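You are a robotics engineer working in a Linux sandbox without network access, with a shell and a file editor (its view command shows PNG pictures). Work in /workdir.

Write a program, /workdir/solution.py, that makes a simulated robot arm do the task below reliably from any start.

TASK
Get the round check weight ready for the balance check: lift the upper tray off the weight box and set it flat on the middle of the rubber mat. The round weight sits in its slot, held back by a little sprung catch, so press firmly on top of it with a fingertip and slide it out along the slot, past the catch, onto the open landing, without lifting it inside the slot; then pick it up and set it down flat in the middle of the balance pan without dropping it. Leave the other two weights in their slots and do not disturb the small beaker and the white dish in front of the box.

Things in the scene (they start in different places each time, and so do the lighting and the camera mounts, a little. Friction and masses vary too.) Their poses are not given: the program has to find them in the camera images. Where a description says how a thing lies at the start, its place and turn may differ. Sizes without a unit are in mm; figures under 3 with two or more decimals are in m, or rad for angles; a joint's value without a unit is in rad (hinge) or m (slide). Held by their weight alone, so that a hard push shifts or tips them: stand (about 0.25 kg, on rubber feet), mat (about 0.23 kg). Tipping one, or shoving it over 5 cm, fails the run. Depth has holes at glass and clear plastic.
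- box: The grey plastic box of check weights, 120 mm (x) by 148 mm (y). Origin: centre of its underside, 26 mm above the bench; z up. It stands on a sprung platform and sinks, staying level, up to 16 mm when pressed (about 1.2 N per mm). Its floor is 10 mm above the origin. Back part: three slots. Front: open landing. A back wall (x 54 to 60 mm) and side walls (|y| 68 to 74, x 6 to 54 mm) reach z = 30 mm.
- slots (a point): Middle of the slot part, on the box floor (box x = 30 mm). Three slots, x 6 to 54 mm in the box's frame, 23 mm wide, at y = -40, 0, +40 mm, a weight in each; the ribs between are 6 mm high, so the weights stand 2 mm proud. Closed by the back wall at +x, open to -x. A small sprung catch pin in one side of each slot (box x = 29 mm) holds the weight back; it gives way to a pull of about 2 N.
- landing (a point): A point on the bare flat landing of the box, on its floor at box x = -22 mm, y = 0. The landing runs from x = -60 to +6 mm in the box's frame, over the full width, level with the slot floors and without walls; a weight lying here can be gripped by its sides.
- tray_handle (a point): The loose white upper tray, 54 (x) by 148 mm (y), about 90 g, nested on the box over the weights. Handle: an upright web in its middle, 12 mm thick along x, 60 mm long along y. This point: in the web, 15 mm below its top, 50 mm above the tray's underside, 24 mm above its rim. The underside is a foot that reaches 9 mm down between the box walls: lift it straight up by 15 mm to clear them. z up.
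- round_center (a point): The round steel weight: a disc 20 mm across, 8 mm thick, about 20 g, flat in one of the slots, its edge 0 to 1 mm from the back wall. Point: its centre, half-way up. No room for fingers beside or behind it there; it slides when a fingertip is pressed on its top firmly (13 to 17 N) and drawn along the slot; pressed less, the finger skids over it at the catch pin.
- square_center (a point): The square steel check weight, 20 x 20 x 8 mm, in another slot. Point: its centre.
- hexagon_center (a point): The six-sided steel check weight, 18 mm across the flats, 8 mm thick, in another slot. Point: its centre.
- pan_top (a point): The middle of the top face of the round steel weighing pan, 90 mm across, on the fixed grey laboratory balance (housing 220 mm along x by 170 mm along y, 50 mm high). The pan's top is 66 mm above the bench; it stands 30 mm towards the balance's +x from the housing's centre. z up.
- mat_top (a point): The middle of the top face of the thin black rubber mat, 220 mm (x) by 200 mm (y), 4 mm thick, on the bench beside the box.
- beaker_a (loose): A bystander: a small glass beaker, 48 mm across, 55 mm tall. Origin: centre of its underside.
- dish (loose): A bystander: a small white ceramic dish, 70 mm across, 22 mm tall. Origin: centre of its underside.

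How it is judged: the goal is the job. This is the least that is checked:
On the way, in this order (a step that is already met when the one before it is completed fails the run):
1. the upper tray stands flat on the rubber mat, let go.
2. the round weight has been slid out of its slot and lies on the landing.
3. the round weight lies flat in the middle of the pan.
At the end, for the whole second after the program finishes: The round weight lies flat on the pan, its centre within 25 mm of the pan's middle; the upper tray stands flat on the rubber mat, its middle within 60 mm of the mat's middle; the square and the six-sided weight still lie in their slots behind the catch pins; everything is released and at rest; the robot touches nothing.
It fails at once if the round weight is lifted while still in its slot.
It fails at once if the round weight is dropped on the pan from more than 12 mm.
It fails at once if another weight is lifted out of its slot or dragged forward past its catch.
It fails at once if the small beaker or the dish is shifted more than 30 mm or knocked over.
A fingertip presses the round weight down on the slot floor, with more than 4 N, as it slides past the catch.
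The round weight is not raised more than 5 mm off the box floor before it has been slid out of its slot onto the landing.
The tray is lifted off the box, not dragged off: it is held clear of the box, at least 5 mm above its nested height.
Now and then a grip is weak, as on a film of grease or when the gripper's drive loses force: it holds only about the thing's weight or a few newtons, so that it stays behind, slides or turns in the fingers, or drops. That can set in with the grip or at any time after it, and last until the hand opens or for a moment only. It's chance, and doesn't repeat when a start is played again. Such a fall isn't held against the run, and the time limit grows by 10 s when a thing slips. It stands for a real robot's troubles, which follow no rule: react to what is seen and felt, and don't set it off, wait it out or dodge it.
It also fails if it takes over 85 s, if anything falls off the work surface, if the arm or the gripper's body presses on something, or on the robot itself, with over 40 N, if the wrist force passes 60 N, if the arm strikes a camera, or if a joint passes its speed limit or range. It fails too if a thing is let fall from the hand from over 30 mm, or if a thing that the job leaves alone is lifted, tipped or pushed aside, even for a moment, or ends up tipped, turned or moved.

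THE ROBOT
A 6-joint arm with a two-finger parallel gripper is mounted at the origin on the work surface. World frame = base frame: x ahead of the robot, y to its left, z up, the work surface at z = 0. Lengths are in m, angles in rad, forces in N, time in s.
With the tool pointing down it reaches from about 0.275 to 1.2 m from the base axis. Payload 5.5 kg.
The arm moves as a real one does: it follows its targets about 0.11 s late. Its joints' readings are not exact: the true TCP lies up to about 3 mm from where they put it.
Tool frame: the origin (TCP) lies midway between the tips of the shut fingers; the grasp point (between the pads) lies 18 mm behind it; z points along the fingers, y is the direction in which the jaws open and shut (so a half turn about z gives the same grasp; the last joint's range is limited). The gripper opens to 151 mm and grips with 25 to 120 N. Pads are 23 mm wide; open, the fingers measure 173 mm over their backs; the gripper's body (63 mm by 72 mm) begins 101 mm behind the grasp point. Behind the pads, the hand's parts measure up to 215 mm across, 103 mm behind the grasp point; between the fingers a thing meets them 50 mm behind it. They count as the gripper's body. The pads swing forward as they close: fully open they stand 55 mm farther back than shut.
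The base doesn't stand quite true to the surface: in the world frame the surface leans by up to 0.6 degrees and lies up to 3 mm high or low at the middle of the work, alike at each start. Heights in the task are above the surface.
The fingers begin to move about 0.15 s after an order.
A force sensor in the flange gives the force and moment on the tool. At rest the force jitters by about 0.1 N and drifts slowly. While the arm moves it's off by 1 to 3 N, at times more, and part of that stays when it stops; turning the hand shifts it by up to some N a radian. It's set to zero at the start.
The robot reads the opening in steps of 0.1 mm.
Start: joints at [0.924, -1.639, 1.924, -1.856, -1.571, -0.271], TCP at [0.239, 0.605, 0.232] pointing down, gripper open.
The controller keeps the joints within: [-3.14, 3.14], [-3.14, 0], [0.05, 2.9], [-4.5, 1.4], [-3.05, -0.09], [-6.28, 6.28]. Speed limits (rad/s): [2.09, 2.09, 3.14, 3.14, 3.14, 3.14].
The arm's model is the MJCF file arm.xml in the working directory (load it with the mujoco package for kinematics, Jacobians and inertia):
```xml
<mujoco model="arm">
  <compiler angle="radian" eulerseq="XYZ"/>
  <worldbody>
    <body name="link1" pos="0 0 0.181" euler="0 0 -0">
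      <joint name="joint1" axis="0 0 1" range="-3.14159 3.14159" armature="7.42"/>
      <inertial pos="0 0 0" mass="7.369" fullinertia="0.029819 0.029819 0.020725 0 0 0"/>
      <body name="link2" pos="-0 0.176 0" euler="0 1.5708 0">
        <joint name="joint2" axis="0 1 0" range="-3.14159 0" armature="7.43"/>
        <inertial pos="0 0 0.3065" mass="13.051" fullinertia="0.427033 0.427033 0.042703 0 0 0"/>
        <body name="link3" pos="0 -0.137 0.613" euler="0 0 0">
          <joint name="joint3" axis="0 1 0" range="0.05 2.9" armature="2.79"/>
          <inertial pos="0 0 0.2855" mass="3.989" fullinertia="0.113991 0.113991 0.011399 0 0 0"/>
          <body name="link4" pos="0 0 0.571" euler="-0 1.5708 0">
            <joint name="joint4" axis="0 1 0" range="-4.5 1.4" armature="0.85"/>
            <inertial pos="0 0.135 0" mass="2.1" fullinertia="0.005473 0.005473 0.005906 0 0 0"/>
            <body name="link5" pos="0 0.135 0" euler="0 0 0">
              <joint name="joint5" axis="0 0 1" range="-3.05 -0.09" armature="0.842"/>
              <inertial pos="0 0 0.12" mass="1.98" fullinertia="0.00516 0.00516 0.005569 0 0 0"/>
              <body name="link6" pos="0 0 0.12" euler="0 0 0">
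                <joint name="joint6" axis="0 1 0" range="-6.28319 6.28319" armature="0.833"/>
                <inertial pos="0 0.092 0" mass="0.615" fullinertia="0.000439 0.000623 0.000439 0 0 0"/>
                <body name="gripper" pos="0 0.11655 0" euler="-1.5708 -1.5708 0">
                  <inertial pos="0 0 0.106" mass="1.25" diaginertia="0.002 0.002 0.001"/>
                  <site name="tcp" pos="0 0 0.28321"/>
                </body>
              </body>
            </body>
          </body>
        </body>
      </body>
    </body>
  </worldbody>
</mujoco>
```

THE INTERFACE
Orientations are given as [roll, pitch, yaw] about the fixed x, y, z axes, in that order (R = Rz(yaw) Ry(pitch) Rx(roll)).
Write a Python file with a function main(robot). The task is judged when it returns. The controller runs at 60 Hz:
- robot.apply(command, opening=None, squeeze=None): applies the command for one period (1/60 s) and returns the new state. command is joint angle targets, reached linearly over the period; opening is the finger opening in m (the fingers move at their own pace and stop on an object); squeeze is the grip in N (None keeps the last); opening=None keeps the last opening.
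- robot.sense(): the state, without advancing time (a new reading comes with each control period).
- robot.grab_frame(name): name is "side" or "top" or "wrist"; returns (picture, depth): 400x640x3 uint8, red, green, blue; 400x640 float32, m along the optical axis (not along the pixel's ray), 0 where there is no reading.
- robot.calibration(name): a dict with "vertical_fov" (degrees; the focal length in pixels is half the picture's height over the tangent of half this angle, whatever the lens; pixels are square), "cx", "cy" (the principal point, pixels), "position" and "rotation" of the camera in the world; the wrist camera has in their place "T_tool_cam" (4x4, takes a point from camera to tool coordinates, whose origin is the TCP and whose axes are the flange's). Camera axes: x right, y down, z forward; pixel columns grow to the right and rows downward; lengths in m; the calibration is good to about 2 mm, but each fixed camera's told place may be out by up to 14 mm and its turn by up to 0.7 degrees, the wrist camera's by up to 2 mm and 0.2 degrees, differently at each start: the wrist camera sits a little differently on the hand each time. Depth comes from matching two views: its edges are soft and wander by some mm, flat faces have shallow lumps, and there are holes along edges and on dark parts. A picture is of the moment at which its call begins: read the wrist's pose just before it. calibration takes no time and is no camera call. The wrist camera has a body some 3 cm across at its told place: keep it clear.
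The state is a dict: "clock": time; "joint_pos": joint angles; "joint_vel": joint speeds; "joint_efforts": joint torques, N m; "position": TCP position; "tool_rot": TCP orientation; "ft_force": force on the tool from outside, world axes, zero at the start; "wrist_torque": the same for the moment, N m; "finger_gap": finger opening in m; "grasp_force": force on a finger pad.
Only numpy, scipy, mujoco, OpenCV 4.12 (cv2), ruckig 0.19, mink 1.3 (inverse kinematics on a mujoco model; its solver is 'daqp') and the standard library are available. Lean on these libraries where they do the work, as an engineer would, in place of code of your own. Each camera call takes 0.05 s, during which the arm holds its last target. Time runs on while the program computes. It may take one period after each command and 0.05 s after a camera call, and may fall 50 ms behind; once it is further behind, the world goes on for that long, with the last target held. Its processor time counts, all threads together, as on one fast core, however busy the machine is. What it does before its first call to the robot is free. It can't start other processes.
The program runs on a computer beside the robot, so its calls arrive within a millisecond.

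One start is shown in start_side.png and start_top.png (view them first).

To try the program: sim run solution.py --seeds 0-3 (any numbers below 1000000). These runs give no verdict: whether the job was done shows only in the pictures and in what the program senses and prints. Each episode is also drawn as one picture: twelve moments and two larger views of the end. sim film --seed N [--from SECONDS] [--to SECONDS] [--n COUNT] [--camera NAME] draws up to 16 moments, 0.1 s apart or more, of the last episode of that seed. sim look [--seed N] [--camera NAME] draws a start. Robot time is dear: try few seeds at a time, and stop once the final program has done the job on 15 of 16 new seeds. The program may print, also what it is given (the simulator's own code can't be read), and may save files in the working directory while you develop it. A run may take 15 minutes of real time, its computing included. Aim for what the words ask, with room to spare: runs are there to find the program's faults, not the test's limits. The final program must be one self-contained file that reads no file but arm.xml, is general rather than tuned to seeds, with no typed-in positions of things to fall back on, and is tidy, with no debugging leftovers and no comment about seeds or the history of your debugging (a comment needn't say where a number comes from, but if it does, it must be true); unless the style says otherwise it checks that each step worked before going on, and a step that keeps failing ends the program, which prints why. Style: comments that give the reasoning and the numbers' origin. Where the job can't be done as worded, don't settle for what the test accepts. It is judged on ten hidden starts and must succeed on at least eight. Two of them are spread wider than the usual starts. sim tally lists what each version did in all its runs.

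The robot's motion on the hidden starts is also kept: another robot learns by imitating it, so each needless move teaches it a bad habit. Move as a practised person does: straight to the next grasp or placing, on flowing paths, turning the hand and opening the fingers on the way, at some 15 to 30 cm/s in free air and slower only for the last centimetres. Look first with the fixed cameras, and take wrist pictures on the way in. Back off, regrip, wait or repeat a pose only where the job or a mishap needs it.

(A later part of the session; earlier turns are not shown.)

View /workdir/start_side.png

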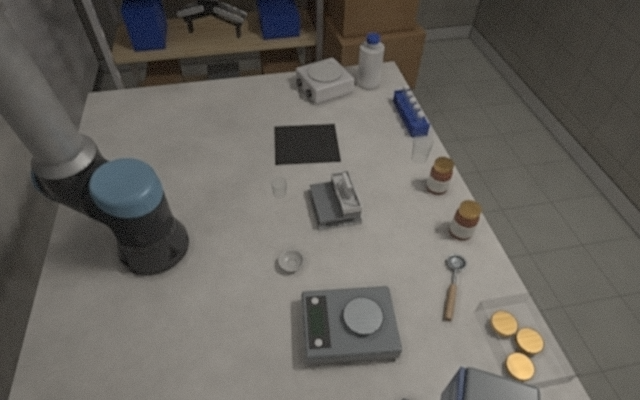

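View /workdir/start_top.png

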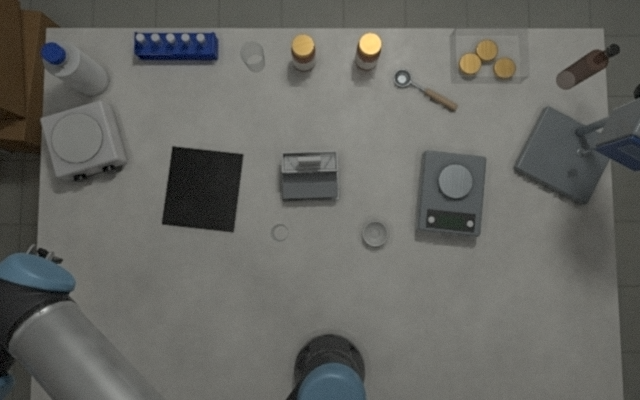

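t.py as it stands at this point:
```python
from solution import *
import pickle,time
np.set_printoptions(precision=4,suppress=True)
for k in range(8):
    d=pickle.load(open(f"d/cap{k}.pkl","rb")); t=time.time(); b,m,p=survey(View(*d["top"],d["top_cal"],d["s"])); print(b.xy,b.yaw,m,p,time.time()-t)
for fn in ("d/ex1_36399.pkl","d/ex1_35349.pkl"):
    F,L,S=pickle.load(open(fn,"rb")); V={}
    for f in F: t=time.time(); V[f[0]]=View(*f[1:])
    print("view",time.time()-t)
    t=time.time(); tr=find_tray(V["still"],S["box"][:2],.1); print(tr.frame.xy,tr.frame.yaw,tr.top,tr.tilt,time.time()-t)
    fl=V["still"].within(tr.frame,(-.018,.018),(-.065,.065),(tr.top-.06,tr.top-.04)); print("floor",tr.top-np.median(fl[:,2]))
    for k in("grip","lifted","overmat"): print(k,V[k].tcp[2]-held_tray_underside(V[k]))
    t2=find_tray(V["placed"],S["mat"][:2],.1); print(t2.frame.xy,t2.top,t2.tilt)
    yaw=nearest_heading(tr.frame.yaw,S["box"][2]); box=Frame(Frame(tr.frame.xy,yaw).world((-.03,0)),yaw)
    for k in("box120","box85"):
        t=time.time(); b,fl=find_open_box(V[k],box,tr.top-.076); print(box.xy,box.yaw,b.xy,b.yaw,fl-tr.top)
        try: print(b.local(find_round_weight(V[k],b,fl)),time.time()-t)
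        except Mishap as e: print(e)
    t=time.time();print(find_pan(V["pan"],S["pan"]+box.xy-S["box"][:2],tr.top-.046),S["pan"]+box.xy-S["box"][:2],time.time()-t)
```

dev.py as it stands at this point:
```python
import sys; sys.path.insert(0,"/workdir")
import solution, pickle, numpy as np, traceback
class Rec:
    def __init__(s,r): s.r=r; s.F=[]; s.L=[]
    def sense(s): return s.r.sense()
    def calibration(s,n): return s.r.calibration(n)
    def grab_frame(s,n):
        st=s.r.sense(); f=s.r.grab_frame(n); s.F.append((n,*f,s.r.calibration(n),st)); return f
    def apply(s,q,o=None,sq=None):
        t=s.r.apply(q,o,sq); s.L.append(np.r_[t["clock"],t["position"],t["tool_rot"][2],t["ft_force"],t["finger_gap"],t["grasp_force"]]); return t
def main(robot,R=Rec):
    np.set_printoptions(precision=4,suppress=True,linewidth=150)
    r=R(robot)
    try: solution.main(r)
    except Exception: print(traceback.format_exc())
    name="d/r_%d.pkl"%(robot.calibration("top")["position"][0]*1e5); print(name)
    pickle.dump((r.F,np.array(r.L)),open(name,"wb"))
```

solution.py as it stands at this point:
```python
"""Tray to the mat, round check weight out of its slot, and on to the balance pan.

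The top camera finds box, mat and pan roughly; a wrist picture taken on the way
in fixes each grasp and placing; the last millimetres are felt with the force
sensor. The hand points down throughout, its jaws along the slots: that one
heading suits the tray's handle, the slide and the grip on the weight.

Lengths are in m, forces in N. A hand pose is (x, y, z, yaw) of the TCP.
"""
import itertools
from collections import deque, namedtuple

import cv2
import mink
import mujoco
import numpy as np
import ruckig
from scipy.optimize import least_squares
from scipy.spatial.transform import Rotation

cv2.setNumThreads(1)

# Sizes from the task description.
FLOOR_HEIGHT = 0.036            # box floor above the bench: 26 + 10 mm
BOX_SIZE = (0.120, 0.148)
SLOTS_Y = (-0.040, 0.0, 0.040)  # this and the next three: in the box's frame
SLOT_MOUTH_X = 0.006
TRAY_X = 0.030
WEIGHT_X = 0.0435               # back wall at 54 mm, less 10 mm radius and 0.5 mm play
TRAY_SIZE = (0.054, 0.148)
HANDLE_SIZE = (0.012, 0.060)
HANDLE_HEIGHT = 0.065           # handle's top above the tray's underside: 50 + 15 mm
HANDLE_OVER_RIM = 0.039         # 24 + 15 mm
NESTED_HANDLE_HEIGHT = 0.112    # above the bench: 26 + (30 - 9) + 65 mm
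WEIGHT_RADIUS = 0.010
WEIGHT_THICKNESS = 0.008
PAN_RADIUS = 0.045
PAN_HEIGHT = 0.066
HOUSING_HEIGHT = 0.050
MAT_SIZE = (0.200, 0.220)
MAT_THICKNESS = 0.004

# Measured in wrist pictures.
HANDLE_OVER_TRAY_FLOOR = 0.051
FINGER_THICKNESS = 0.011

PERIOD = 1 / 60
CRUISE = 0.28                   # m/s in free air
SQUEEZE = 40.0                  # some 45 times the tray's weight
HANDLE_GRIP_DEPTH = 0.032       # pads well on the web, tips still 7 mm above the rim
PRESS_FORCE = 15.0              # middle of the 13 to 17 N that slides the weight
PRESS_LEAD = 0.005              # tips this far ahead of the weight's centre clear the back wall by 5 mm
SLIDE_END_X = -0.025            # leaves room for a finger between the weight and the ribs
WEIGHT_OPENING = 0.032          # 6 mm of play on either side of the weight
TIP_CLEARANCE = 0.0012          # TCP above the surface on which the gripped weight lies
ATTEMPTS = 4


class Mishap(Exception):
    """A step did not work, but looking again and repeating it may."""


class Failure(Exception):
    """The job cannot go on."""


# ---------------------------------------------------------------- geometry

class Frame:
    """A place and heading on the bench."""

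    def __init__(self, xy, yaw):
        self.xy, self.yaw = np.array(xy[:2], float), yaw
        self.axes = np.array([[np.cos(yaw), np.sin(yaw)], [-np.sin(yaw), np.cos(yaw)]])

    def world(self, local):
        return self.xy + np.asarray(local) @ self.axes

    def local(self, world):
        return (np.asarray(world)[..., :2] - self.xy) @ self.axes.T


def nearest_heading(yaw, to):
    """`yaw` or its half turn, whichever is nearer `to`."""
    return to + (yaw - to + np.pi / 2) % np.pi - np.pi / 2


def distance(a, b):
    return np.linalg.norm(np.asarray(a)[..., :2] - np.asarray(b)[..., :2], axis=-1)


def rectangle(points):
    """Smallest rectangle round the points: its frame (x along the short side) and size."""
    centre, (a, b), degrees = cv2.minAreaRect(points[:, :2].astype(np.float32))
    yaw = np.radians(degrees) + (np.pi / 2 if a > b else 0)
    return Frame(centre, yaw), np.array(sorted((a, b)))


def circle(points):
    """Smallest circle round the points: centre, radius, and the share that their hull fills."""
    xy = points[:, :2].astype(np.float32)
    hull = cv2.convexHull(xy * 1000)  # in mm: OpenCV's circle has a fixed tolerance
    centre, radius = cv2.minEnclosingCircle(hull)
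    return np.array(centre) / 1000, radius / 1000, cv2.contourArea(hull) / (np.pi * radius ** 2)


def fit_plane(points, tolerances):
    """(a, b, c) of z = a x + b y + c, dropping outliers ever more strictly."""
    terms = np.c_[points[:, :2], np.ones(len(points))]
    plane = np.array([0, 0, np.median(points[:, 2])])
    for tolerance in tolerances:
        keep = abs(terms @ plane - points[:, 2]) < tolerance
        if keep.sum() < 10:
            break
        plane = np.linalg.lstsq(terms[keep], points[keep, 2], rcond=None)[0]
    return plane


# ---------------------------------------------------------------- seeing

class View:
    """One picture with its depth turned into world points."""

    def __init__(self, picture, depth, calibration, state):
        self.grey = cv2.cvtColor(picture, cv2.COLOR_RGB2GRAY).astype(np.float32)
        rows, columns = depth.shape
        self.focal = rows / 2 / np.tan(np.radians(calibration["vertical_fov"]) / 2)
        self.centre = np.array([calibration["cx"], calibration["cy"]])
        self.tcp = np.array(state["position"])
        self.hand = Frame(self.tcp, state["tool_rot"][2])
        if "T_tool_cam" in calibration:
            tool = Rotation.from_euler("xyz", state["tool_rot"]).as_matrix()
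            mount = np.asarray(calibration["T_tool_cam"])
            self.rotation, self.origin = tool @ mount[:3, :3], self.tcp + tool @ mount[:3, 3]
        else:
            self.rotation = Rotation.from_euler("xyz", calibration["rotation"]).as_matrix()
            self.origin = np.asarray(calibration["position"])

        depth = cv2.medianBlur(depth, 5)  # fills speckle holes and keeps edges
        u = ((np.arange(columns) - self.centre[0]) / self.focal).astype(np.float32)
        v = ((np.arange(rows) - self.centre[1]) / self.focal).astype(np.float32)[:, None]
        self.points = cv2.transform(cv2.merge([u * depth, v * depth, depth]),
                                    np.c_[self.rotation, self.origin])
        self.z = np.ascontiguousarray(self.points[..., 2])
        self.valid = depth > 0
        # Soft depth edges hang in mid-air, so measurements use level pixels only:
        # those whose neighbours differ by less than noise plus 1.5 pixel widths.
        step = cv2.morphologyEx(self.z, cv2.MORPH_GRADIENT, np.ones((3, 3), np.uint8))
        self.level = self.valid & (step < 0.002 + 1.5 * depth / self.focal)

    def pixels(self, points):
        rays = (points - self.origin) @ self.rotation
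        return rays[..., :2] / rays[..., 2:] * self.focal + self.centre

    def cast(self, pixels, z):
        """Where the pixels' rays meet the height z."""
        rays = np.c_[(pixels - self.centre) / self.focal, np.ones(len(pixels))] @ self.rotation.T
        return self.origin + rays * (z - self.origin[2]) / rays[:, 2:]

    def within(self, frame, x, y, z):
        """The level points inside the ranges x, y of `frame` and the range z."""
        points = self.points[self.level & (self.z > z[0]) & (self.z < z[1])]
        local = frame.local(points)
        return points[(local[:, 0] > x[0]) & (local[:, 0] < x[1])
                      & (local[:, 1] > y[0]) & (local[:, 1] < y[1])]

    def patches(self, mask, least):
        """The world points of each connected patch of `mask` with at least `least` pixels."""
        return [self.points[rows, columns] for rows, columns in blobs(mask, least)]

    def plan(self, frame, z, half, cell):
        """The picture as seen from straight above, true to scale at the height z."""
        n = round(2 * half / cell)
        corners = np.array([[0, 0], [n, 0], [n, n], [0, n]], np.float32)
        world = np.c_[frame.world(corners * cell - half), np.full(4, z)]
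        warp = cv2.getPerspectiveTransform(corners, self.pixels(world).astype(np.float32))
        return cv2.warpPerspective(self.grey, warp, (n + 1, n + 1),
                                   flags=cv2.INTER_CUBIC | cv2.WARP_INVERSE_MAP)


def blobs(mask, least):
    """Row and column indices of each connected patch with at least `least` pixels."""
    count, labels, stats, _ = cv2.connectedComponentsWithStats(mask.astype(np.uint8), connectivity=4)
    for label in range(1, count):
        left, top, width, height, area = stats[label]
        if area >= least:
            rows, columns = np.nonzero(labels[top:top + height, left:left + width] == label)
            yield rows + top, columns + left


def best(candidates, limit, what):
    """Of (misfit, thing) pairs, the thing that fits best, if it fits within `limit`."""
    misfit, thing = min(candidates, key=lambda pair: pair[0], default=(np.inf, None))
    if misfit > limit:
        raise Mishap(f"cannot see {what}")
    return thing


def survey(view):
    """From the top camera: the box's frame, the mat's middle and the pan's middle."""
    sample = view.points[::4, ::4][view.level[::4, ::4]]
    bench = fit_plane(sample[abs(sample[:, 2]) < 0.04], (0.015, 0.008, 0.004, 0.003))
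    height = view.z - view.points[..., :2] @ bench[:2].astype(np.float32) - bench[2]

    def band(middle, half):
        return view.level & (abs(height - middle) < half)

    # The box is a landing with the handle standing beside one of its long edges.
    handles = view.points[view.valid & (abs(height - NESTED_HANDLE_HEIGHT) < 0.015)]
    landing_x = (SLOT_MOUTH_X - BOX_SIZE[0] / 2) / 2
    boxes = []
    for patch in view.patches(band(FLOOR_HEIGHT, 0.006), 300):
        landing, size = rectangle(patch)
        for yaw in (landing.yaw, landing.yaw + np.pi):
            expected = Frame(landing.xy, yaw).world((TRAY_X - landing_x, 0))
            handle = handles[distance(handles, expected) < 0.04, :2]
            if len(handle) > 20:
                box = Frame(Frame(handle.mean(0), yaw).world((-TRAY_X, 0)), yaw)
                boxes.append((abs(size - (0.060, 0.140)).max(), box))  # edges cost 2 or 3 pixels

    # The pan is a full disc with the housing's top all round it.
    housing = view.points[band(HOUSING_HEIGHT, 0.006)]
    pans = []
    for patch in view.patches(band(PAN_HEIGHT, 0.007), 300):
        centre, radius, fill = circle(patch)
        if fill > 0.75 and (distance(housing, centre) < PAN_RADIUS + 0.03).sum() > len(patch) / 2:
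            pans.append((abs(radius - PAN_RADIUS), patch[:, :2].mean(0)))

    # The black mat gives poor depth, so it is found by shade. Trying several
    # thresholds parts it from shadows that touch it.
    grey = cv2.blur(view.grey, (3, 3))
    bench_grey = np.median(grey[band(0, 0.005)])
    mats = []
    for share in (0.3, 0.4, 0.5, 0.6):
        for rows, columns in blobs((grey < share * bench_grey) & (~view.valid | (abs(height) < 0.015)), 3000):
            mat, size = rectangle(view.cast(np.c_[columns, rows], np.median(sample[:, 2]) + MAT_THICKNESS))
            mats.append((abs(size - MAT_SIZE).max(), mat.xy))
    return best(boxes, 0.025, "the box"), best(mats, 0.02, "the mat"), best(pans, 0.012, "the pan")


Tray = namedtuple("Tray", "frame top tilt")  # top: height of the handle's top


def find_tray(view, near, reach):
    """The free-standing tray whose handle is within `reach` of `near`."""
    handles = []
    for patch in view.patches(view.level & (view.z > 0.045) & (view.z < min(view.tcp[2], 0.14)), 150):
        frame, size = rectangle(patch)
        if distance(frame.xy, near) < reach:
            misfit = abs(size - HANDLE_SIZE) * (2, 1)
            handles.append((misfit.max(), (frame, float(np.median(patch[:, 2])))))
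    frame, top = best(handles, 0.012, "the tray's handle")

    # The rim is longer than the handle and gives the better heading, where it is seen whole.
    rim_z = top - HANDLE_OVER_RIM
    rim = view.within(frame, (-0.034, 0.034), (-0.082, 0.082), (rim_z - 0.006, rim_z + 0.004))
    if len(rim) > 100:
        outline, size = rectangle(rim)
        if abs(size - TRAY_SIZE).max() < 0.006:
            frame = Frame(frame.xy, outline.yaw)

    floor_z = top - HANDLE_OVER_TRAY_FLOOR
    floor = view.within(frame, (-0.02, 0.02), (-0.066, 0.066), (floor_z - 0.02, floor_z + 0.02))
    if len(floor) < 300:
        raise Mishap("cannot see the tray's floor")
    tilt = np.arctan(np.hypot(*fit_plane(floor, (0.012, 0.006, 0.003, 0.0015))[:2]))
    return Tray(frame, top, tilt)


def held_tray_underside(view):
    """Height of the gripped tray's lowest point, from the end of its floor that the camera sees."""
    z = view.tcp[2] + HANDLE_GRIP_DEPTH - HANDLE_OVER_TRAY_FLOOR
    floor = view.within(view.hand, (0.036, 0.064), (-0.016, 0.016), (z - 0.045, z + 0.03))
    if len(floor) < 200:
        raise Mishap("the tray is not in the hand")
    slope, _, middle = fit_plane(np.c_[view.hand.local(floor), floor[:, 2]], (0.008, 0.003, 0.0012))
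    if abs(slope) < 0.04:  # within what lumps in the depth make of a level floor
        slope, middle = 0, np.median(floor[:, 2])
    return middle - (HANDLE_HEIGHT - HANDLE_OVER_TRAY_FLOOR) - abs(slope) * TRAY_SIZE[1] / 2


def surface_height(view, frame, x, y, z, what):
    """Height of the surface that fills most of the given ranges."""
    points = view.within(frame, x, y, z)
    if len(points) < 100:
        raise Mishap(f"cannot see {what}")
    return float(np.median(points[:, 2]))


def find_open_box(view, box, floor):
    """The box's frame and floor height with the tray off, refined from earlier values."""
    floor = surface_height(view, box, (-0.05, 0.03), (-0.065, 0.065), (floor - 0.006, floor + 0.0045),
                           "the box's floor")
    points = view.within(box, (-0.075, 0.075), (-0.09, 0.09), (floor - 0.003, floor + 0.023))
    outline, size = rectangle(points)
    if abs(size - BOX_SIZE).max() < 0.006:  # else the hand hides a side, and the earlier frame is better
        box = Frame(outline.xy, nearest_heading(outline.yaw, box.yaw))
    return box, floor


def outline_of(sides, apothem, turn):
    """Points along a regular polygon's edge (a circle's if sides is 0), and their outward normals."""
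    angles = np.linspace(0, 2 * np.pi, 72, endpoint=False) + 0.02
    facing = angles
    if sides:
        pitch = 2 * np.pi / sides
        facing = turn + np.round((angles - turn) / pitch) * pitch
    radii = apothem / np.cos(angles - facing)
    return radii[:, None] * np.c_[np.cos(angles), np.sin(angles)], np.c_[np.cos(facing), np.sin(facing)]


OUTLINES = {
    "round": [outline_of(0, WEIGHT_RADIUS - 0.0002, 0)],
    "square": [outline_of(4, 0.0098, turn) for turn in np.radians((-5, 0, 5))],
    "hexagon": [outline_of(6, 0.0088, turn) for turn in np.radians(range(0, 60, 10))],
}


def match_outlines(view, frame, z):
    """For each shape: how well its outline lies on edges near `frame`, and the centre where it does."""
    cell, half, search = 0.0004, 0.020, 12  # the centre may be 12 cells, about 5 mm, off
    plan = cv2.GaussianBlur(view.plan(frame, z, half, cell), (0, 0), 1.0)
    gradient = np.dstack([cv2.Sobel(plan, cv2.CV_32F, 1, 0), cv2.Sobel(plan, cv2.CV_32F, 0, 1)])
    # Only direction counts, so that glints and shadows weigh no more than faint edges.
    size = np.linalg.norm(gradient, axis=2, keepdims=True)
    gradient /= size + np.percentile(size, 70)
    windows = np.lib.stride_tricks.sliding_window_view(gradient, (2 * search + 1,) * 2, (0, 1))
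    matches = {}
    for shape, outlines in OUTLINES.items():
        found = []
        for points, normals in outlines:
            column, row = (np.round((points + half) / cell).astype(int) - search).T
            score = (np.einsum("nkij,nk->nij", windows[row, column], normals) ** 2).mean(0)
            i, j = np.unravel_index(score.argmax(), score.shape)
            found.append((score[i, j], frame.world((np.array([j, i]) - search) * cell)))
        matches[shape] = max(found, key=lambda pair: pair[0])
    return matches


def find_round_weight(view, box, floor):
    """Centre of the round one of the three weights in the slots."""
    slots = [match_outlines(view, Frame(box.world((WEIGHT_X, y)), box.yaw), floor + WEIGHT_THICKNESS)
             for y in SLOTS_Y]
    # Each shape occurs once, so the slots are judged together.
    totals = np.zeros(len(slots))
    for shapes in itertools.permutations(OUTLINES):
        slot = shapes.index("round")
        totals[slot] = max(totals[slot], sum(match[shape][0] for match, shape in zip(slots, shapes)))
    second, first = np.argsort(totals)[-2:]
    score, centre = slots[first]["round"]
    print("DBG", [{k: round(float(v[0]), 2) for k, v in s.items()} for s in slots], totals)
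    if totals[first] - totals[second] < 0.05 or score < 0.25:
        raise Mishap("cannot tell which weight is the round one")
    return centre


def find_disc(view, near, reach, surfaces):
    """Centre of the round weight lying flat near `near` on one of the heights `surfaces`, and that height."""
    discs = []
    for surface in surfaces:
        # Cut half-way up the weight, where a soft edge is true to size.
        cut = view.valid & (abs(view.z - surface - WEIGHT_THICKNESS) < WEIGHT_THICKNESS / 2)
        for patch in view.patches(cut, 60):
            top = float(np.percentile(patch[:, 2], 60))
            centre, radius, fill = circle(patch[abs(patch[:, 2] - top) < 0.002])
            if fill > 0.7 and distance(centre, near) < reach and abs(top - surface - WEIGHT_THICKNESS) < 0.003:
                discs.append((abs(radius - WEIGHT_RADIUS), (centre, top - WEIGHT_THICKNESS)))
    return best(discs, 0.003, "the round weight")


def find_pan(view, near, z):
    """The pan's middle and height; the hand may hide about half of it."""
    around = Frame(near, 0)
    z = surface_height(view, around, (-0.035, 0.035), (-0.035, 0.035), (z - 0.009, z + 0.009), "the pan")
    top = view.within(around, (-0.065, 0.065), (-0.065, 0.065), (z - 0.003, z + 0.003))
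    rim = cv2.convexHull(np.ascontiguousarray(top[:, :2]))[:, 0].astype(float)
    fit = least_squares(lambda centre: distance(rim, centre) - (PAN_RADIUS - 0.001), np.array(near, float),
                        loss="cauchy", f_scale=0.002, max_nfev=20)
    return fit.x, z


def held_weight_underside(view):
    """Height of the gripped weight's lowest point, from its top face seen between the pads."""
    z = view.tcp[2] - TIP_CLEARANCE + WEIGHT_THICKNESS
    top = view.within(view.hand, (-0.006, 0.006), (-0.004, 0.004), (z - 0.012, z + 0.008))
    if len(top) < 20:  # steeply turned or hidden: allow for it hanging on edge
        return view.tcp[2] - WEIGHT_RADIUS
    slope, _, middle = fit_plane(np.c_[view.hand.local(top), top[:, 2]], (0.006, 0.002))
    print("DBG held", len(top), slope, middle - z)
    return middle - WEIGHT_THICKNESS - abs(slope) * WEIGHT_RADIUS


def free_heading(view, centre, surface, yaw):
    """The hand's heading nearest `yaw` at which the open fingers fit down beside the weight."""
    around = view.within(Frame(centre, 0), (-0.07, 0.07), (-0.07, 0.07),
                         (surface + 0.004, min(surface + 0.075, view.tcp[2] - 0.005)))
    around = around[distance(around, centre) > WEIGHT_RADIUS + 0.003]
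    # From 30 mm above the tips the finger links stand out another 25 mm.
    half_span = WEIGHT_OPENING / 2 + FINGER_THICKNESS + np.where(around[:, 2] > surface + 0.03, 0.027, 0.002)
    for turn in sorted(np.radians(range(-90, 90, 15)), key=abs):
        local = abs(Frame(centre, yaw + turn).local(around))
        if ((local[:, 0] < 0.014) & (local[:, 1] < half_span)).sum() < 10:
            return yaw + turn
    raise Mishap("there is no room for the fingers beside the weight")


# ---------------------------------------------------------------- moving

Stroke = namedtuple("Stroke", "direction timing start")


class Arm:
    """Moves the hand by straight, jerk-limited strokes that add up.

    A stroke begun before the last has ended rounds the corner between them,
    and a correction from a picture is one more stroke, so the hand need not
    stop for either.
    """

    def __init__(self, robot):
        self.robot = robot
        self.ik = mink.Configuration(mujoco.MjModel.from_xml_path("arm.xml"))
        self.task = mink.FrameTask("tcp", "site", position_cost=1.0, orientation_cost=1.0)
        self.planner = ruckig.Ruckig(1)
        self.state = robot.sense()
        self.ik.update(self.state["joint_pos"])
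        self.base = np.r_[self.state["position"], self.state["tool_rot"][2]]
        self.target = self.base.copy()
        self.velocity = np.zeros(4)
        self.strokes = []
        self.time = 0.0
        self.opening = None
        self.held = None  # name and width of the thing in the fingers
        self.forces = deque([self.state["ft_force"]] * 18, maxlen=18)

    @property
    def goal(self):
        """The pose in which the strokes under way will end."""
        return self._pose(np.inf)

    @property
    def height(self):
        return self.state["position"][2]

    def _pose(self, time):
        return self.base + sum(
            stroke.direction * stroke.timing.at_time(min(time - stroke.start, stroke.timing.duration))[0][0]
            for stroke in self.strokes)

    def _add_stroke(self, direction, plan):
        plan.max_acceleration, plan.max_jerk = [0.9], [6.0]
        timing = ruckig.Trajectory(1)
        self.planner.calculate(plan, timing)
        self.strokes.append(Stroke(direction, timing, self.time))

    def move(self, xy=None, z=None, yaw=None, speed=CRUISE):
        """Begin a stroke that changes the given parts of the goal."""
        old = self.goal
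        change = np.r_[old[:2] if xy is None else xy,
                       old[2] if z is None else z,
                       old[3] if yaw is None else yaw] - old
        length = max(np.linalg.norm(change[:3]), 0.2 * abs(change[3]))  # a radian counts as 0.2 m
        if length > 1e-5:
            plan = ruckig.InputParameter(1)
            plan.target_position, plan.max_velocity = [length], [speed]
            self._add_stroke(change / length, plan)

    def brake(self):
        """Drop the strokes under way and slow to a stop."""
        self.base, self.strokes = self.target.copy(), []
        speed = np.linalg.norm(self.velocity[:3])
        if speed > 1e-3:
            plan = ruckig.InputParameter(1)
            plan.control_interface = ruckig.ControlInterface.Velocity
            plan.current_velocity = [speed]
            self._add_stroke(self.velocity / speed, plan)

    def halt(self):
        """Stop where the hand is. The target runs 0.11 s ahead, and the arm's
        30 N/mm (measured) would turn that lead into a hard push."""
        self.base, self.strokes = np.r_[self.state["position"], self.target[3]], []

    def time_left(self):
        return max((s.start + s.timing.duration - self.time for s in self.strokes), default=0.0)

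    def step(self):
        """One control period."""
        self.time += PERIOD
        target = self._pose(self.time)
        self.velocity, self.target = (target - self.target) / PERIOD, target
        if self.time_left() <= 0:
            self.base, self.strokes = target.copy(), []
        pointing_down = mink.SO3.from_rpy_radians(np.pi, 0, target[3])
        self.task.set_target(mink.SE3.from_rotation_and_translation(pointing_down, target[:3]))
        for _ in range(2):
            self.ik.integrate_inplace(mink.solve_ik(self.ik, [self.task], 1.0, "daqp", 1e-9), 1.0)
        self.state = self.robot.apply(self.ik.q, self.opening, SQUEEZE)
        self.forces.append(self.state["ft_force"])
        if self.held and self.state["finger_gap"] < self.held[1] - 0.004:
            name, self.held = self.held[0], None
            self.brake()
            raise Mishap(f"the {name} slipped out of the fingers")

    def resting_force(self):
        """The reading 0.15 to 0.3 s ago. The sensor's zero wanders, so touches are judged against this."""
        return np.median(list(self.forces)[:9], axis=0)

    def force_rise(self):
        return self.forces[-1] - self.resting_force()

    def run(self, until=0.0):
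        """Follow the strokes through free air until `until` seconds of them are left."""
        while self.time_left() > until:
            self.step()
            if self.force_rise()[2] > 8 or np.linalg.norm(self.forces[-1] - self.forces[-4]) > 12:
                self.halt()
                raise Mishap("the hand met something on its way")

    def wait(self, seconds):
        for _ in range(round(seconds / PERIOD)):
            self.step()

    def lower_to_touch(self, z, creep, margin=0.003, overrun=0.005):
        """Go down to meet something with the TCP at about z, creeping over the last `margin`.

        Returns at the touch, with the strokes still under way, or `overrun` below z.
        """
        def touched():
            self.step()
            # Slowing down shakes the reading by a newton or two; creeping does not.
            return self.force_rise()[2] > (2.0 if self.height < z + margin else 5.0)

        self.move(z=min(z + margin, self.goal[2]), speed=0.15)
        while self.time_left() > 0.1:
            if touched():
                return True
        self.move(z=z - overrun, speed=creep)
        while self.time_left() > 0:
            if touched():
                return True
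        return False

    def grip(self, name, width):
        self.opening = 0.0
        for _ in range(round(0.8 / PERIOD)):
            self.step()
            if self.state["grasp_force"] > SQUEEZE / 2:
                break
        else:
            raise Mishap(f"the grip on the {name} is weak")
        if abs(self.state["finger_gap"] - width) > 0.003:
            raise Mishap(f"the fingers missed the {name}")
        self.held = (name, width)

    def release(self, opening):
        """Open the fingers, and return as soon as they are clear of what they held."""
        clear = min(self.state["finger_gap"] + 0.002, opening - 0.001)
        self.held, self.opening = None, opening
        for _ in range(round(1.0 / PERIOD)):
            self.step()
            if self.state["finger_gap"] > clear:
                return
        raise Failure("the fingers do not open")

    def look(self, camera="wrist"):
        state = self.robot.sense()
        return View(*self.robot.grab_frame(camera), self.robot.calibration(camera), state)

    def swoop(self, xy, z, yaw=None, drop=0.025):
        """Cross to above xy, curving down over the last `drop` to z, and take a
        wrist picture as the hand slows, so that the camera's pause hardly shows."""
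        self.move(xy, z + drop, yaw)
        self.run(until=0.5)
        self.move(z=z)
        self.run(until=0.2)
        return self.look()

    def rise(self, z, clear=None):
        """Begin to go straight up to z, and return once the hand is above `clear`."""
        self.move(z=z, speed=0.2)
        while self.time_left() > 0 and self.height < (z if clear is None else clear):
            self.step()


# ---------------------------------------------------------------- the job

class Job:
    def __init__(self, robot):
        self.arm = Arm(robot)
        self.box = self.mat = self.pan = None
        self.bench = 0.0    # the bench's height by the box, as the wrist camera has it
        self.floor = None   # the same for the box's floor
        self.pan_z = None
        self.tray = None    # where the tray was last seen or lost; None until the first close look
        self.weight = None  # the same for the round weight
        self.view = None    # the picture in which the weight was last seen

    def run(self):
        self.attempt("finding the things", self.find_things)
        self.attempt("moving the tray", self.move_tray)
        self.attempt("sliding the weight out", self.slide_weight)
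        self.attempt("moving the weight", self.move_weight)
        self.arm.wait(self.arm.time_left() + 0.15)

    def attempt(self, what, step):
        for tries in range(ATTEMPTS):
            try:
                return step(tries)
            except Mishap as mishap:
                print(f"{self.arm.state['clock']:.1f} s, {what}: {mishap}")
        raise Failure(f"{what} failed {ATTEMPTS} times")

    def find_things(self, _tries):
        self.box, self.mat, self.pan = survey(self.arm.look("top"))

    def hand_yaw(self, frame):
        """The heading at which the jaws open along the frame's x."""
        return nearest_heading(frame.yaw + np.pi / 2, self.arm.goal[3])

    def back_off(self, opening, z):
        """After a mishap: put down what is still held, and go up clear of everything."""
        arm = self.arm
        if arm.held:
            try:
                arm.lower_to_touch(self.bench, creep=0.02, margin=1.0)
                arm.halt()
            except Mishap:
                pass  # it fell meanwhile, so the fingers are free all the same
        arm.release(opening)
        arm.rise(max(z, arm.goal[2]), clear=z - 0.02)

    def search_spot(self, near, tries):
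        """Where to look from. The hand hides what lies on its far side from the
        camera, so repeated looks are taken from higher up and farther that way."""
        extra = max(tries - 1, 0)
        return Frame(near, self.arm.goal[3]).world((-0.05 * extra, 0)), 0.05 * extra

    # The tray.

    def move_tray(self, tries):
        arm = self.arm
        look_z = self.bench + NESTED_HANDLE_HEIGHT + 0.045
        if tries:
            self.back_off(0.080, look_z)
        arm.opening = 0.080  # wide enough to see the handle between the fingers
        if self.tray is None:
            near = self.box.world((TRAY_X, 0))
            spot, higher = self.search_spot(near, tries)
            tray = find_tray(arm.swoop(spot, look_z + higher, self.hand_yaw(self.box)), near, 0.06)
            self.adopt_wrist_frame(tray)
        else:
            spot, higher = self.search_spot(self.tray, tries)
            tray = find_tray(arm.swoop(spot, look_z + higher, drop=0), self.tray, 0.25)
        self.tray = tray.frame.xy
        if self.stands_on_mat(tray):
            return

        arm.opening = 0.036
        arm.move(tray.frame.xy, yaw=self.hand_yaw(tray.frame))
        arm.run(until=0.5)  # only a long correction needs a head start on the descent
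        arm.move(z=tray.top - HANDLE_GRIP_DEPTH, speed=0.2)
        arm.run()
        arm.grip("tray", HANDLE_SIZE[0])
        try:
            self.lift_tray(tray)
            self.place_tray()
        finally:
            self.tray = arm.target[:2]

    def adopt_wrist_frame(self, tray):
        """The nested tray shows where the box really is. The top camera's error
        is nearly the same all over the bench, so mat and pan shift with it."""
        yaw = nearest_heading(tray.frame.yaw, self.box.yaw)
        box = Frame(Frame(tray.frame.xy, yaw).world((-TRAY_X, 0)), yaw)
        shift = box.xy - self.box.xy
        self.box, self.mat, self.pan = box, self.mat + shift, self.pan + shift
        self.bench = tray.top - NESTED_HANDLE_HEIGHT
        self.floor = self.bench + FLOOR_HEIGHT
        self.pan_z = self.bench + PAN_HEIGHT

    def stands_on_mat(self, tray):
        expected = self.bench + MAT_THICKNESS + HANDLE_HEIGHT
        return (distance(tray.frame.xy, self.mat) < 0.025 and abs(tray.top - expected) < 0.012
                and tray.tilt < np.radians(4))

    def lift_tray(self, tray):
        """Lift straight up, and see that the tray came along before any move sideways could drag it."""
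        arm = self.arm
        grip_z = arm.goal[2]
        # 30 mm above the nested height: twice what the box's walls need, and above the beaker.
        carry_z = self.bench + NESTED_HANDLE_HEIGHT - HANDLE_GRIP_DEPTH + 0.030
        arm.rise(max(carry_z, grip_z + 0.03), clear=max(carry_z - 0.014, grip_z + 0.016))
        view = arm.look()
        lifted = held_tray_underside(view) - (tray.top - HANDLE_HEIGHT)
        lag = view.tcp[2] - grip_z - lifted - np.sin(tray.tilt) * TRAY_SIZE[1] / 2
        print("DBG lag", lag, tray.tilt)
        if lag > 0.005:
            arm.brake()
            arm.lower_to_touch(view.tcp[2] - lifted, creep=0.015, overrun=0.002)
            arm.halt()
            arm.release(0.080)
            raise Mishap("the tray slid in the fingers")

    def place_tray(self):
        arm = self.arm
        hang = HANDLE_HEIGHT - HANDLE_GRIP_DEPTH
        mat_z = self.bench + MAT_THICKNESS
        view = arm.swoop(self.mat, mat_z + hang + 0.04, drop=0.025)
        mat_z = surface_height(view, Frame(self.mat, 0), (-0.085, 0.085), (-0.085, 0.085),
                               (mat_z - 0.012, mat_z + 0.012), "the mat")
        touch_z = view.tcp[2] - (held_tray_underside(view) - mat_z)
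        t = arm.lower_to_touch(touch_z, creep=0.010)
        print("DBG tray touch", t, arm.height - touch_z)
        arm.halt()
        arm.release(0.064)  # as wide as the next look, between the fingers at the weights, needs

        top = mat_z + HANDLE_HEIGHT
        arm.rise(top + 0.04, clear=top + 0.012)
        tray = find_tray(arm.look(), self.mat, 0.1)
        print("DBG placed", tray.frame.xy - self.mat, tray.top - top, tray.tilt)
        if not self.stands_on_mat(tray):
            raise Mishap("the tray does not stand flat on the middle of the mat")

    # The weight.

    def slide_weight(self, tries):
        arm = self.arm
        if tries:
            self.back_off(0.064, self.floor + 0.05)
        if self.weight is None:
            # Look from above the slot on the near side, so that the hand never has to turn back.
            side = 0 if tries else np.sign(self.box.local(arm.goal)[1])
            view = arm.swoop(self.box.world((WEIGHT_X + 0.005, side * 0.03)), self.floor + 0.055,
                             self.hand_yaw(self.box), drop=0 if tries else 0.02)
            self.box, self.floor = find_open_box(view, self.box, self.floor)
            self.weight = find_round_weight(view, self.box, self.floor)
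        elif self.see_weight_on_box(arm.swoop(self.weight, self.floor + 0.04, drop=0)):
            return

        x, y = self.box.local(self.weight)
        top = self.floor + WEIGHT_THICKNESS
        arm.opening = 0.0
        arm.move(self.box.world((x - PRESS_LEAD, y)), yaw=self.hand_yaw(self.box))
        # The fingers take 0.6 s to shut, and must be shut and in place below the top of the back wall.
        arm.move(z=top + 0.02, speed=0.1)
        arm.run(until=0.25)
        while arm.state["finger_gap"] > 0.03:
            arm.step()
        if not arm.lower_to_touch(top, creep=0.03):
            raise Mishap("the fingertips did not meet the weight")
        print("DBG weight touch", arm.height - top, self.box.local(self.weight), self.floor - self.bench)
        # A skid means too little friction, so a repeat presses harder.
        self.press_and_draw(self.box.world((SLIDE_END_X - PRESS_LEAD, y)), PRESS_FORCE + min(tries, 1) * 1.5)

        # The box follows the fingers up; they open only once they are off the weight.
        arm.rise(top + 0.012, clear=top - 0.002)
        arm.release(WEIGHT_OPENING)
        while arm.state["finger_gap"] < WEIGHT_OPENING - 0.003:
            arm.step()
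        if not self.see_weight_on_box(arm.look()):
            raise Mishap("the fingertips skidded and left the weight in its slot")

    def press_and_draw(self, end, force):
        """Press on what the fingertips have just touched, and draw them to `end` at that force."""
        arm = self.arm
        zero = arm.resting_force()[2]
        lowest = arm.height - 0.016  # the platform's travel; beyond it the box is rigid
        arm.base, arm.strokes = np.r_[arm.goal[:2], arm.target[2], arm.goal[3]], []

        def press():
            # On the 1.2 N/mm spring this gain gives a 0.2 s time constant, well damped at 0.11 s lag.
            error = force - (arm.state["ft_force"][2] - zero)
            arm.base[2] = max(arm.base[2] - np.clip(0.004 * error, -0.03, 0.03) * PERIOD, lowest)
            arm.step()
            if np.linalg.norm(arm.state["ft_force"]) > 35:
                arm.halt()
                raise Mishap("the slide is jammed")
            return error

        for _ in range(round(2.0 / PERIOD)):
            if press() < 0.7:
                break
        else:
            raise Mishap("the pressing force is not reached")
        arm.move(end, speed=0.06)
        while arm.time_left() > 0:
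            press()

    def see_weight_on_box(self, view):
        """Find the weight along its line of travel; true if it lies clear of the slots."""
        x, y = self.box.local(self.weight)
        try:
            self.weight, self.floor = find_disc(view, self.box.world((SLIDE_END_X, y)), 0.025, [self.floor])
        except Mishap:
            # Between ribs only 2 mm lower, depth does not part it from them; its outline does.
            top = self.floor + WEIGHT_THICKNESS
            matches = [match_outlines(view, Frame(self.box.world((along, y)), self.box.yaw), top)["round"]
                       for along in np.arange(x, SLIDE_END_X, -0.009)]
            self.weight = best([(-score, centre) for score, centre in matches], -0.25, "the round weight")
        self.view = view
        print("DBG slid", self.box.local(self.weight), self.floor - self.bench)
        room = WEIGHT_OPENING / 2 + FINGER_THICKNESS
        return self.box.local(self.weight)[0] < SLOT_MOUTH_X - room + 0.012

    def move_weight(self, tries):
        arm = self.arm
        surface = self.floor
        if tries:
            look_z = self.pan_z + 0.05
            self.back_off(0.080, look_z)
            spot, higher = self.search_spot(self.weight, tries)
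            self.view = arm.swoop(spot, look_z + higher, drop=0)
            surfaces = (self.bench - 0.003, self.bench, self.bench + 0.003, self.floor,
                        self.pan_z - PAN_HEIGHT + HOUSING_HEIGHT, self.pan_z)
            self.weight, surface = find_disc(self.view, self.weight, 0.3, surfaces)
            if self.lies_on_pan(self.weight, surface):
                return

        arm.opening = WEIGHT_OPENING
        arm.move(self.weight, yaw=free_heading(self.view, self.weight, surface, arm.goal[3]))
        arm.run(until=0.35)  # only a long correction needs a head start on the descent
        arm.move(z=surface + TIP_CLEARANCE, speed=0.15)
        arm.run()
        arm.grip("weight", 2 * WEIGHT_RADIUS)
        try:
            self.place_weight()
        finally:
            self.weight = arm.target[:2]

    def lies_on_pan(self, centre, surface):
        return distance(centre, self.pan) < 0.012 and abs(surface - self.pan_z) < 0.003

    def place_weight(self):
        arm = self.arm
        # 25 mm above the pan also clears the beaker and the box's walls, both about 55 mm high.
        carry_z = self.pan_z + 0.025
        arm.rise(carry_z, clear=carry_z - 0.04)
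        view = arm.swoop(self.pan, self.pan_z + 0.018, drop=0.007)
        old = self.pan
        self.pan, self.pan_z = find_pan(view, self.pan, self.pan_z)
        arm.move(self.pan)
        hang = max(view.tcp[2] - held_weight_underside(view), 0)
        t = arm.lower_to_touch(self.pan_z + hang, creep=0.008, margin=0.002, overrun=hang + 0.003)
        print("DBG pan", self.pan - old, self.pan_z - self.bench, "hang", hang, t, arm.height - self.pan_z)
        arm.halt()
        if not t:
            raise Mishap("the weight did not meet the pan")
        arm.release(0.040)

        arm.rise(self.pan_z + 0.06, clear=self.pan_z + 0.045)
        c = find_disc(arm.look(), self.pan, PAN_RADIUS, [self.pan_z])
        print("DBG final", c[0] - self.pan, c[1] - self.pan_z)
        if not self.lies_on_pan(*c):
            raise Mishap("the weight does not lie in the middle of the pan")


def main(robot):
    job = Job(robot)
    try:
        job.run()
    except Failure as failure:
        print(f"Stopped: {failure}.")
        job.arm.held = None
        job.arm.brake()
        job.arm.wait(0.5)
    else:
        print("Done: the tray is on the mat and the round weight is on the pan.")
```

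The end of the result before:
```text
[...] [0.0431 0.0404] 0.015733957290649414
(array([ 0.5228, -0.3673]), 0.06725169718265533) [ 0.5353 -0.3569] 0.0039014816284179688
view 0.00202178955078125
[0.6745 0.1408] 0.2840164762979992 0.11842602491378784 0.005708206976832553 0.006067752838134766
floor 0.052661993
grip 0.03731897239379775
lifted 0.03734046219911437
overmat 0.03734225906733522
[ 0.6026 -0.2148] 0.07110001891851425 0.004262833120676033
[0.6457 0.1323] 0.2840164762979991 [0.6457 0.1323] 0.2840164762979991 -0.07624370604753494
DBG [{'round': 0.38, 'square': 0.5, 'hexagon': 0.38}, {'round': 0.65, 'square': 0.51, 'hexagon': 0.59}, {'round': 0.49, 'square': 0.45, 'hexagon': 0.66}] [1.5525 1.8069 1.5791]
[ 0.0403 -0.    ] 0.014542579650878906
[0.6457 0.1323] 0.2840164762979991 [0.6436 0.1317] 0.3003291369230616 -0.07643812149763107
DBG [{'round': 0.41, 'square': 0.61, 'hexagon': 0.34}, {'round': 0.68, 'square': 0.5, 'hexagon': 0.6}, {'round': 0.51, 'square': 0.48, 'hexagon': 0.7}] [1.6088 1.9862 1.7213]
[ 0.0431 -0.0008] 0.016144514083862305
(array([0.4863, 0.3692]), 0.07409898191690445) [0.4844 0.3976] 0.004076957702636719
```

```bash
cd /workdir; cat > t2.py <<'E'
from solution import *
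import pickle,time
np.set_printoptions(precision=4,suppress=True)
for fn in ("d/ex1_36399.pkl","d/ex1_35349.pkl"):
    F,L,S=pickle.load(open(fn,"rb")); V={f[0]:View(*f[1:]) for f in F}
    for k,n in(("still",S["box"]),("placed",S["mat"])):
        v=V[k];tr=find_tray(v,n[:2],.1)
        for lo,hi in ((-.045,-.035),(-.048,-.035),(-.056,-.035)):
            r=v.within(tr.frame,(-.034,.034),(-.082,.082),(tr.top+lo,tr.top+hi)); f,s=rectangle(r); print(k,len(r),tr.frame.local(f.xy),f.yaw,tr.frame.yaw,s,np.percentile(r[:,2],90)-tr.top)
E
python t2.py
```

```text
still 576 [0.0011 0.0005] 2.788413018255082 2.788413018255082 [0.0532 0.1464] -0.040294558
still 588 [0.0011 0.0005] 2.788413018255082 2.788413018255082 [0.0532 0.1464] -0.04030259
still 5441 [0.0011 0.0005] 2.788413018255082 2.788413018255082 [0.0532 0.1464] -0.04379467
placed 509 [0.0005 0.0016] 2.777380207649156 2.777380207649156 [0.0534 0.1469] -0.040601995
placed 568 [0.0005 0.0016] 2.777380207649156 2.777380207649156 [0.0534 0.1469] -0.040617798
placed 5362 [0.0005 0.0016] 2.777380207649156 2.777380207649156 [0.0534 0.1469] -0.04636193
still 475 [-0.001  -0.0008] 0.2840164762979992 0.2840164762979992 [0.0524 0.1471] -0.03981264
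still 504 [-0.0009 -0.0008] 0.28720464630747394 0.2840164762979992 [0.0525 0.1471] -0.039833173
still 5153 [-0.0009 -0.0008] 0.28720464630747394 0.2840164762979992 [0.0525 0.1471] -0.050239153
placed 540 [-0.0002 -0.0028] 0.3199830660307646 0.3199830660307646 [0.0544 0.1515] -0.04058326
placed 558 [-0.0002 -0.0028] 0.3199830660307646 0.3199830660307646 [0.0544 0.1515] -0.04058778
placed 5004 [-0.0002 -0.0028] 0.3199830660307646 0.3199830660307646 [0.0544 0.1515] -0.043436177
```

```bash
cd /workdir; python - <<'E'
s=open("solution.py").read()
s=s.replace("HANDLE_OVER_TRAY_FLOOR = 0.051","TRAY_X = 0.033                  # the nested tray's middle in the box's frame\nHANDLE_OVER_TRAY_FLOOR = 0.0528")
s=s.replace("TRAY_X = 0.030\n","").replace("this and the next three","this and the next two")
a=s.index("    # The rim is longer than"); b=s.index("    floor_z = top - HANDLE_OVER_TRAY_FLOOR")
s=s[:a]+"    frame = squared_up(view, frame, top - HANDLE_OVER_RIM, (0.034, 0.082))\n\n"+s[b:]
s=s.replace('''"the tray's handle")

    frame''','''"the tray's handle")
    frame''')
s=s.replace('''Tray = namedtuple(''','''def squared_up(view, frame, z, extent):
    """`frame` turned to lie along the straight edges within `extent` of it, which
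    are sharp in the picture where they wander in the depth."""
    cell, half = 0.0007, max(extent)
    plan = np.clip(view.plan(frame, z, half, cell), 0, 255).astype(np.uint8)
    lines = cv2.createLineSegmentDetector().detect(plan)[0]
    if lines is None:
        return frame
    ends = lines.reshape(-1, 2, 2) * cell - half
    middles, spans = ends.mean(1), ends[:, 1] - ends[:, 0]
    lengths = np.linalg.norm(spans, axis=1)
    turns = (np.arctan2(spans[:, 1], spans[:, 0]) + np.pi / 4) % (np.pi / 2) - np.pi / 4
    pixels = view.pixels(np.c_[frame.world(middles), np.full(len(middles), z)])
    column, row = np.clip(pixels, 0, np.array(view.z.shape[::-1]) - 1).astype(int).T
    on_hand = cv2.dilate(view.z, np.ones((9, 9), np.uint8))[row, column] > view.tcp[2] - 0.005
    keep = (lengths > 0.015) & (abs(turns) < 0.12) & (abs(middles) < extent).all(1) & ~on_hand
    if not keep.any():
        return frame
    turn = np.quantile(turns[keep], 0.5, weights=lengths[keep] ** 2, method="inverted_cdf")
    return Frame(frame.xy, frame.yaw + turn)


Tray = namedtuple(''')
a=s.index("    points = view.within(box, (-0.075"); b=s.index("def outline_of")
s=s[:a]+"    return squared_up(view, box, floor, (0.07, 0.08)), floor\n\n\n"+s[b:]
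open("solution.py","w").write(s)
E
python t.py | tail -n +9; sim run dev.py --seeds 0-2
```

```text
view 0.00840449333190918
[ 0.6699 -0.1038] 2.7830762298324663 0.11651236563920975 0.0025477083208517576 0.009497404098510742
floor 0.05279865
grip 0.035534152129253024
lifted 0.03555844585324969
overmat 0.035543171439493274
[0.5802 0.2661] 0.07622752338647842 0.006785660538341751
[ 0.6418 -0.0933] -0.35851642375732684 [ 0.6418 -0.0933] -0.3514093447282436 -0.0758998915553093
DBG [{'round': 0.5, 'square': 0.46, 'hexagon': 0.68}, {'round': 0.51, 'square': 0.7, 'hexagon': 0.43}, {'round': 0.65, 'square': 0.49, 'hexagon': 0.6}] [1.8027 1.6811 2.0204]
[0.0395 0.0404] 0.028971433639526367
[ 0.6418 -0.0933] -0.35851642375732684 [ 0.6418 -0.0933] -0.34738811736847186 -0.07615956664085388
DBG [{'round': 0.52, 'square': 0.47, 'hexagon': 0.71}, {'round': 0.46, 'square': 0.65, 'hexagon': 0.41}, {'round': 0.69, 'square': 0.56, 'hexagon': 0.62}] [1.7938 1.7275 2.0539]
[0.0403 0.04  ] 0.019936323165893555
(array([ 0.5228, -0.3673]), 0.06725169718265533) [ 0.5353 -0.3567] 0.004912614822387695
view 0.002402067184448242
[0.6745 0.1408] 0.29881306295832133 0.11842602491378784 0.005326071706084621 0.010967016220092773
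floor 0.052661218
grip 0.03551897172622573
lifted 0.03554046153154235
overmat 0.0355422583997632
[ 0.6026 -0.2148] 0.07110001891851425 0.004382588764815581
[0.6458 0.1319] 0.2988130629583212 [0.6458 0.1319] 0.30402644281824553 -0.07624628022313118
DBG [{'round': 0.39, 'square': 0.48, 'hexagon': 0.39}, {'round': 0.66, 'square': 0.51, 'hexagon': 0.6}, {'round': 0.49, 'square': 0.45, 'hexagon': 0.66}] [1.565  1.7985 1.5673]
[ 0.0403 -0.0004] 0.018765687942504883
[0.6458 0.1319] 0.2988130629583212 [0.6458 0.1319] 0.30383308535059417 -0.07643937692046165
DBG [{'round': 0.41, 'square': 0.62, 'hexagon': 0.34}, {'round': 0.67, 'square': 0.5, 'hexagon': 0.6}, {'round': 0.51, 'square': 0.49, 'hexagon': 0.7}] [1.6135 1.9946 1.7266]
[ 0.0407 -0.0004] 0.01848149299621582
(array([0.4863, 0.3692]), 0.07409945130348206) [0.4845 0.3972] 0.0039055347442626953
seed 0: ran (24.98 s)
  peaks (forces smoothed over 0.04 s; joint_speed as a share of its limit): {'wrist_N': 17.72, 'joint_speed': 0.26}
  printed:
    DBG lag -0.0002531860365651412 0.006966533279756643
    DBG tray touch True -0.00027397598266233614
    DBG placed [-0.0004  0.0002] -0.00040063127875328286 0.005093134756192559
    DBG [{'round': 0.47, 'square': 0.46, 'hexagon': 0.65}, {'round': 0.51, 'square': 0.69, 'hexagon': 0.43}, {'round': 0.72, 'square': 0.56, 'hexagon': 0.68}] [1.8427 1.7208 2.063 ]
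    DBG weight touch -0.0022072848199160347 [0.0431 0.0404] 0.036436483532190325
    DBG slid [-0.0243  0.0408] 0.036436483532190325
    14.2 s, moving the weight: the fingers missed the weight
    16.2 s, moving the weight: the fingers missed the weight
    19.3 s, moving the weight: the fingers missed the weight
    23.2 s, moving the weight: the fingers missed the weight
    Stopped: moving the weight failed 4 times.
    d/r_36399.pkl
seed 1: ran (24.27 s)
  peaks (forces smoothed over 0.04 s; joint_speed as a share of its limit): {'wrist_N': 17.72, 'joint_speed': 0.25}
  printed:
    DBG lag 9.424856685401559e-05 0.003213639861218366
    DBG tray touch True -0.00046372274122313817
    DBG placed [-0.0017 -0.0006] -0.0005149799957871459 0.002574829363466831
    DBG [{'round': 0.45, 'square': 0.67, 'hexagon': 0.38}, {'round': 0.66, 'square': 0.5, 'hexagon': 0.61}, {'round': 0.51, 'square': 0.48, 'hexagon': 0.68}] [1.6277 2.0112 1.7983]
    DBG weight touch -0.0007583289102157734 [ 0.0443 -0.0004] 0.03547079142928124
    DBG slid [-0.0229 -0.0013] 0.035730039417743685
    13.5 s, moving the weight: the fingers missed the weight
    15.5 s, moving the weight: the fingers missed the weight
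    18.6 s, moving the weight: the fingers missed the weight
    22.5 s, moving the weight: the fingers missed the weight
    Stopped: moving the weight failed 4 times.
    d/r_35349.pkl
seed 2: ran (24.07 s)
  peaks (forces smoothed over 0.04 s; joint_speed as a share of its limit): {'wrist_N': 14.79, 'joint_speed': 0.26}
  printed:
    DBG lag -0.00029512029241912495 0.005840858724964045
    DBG tray touch True -0.00013626575343182734
    DBG placed [ 0.0001 -0.0005] -0.0004527266696095489 0.004341738283434623
    DBG [{'round': 0.39, 'square': 0.61, 'hexagon': 0.34}, {'round': 0.52, 'square': 0.42, 'hexagon': 0.56}, {'round': 0.57, 'square': 0.41, 'hexagon': 0.45}] [1.3633 1.5825 1.7358]
    DBG weight touch 0.00020619840948925966 [0.0435 0.0412] 0.035729542642831805
    DBG slid [-0.0243  0.0404] 0.035729542642831805
    13.3 s, moving the weight: the fingers missed the weight
    15.3 s, moving the weight: the fingers missed the weight
    18.4 s, moving the weight: the fingers missed the weight
    22.3 s, moving the weight: the fingers missed the weight
    Stopped: moving the weight failed 4 times.
    d/r_35831.pkl
seed 0 drawn, picture: /workdir/pics/film_13_0.png
seed 1 drawn, picture: /workdir/pics/film_13_1.png
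seed 2 drawn, picture: /workdir/pics/film_13_2.png
3 run
```

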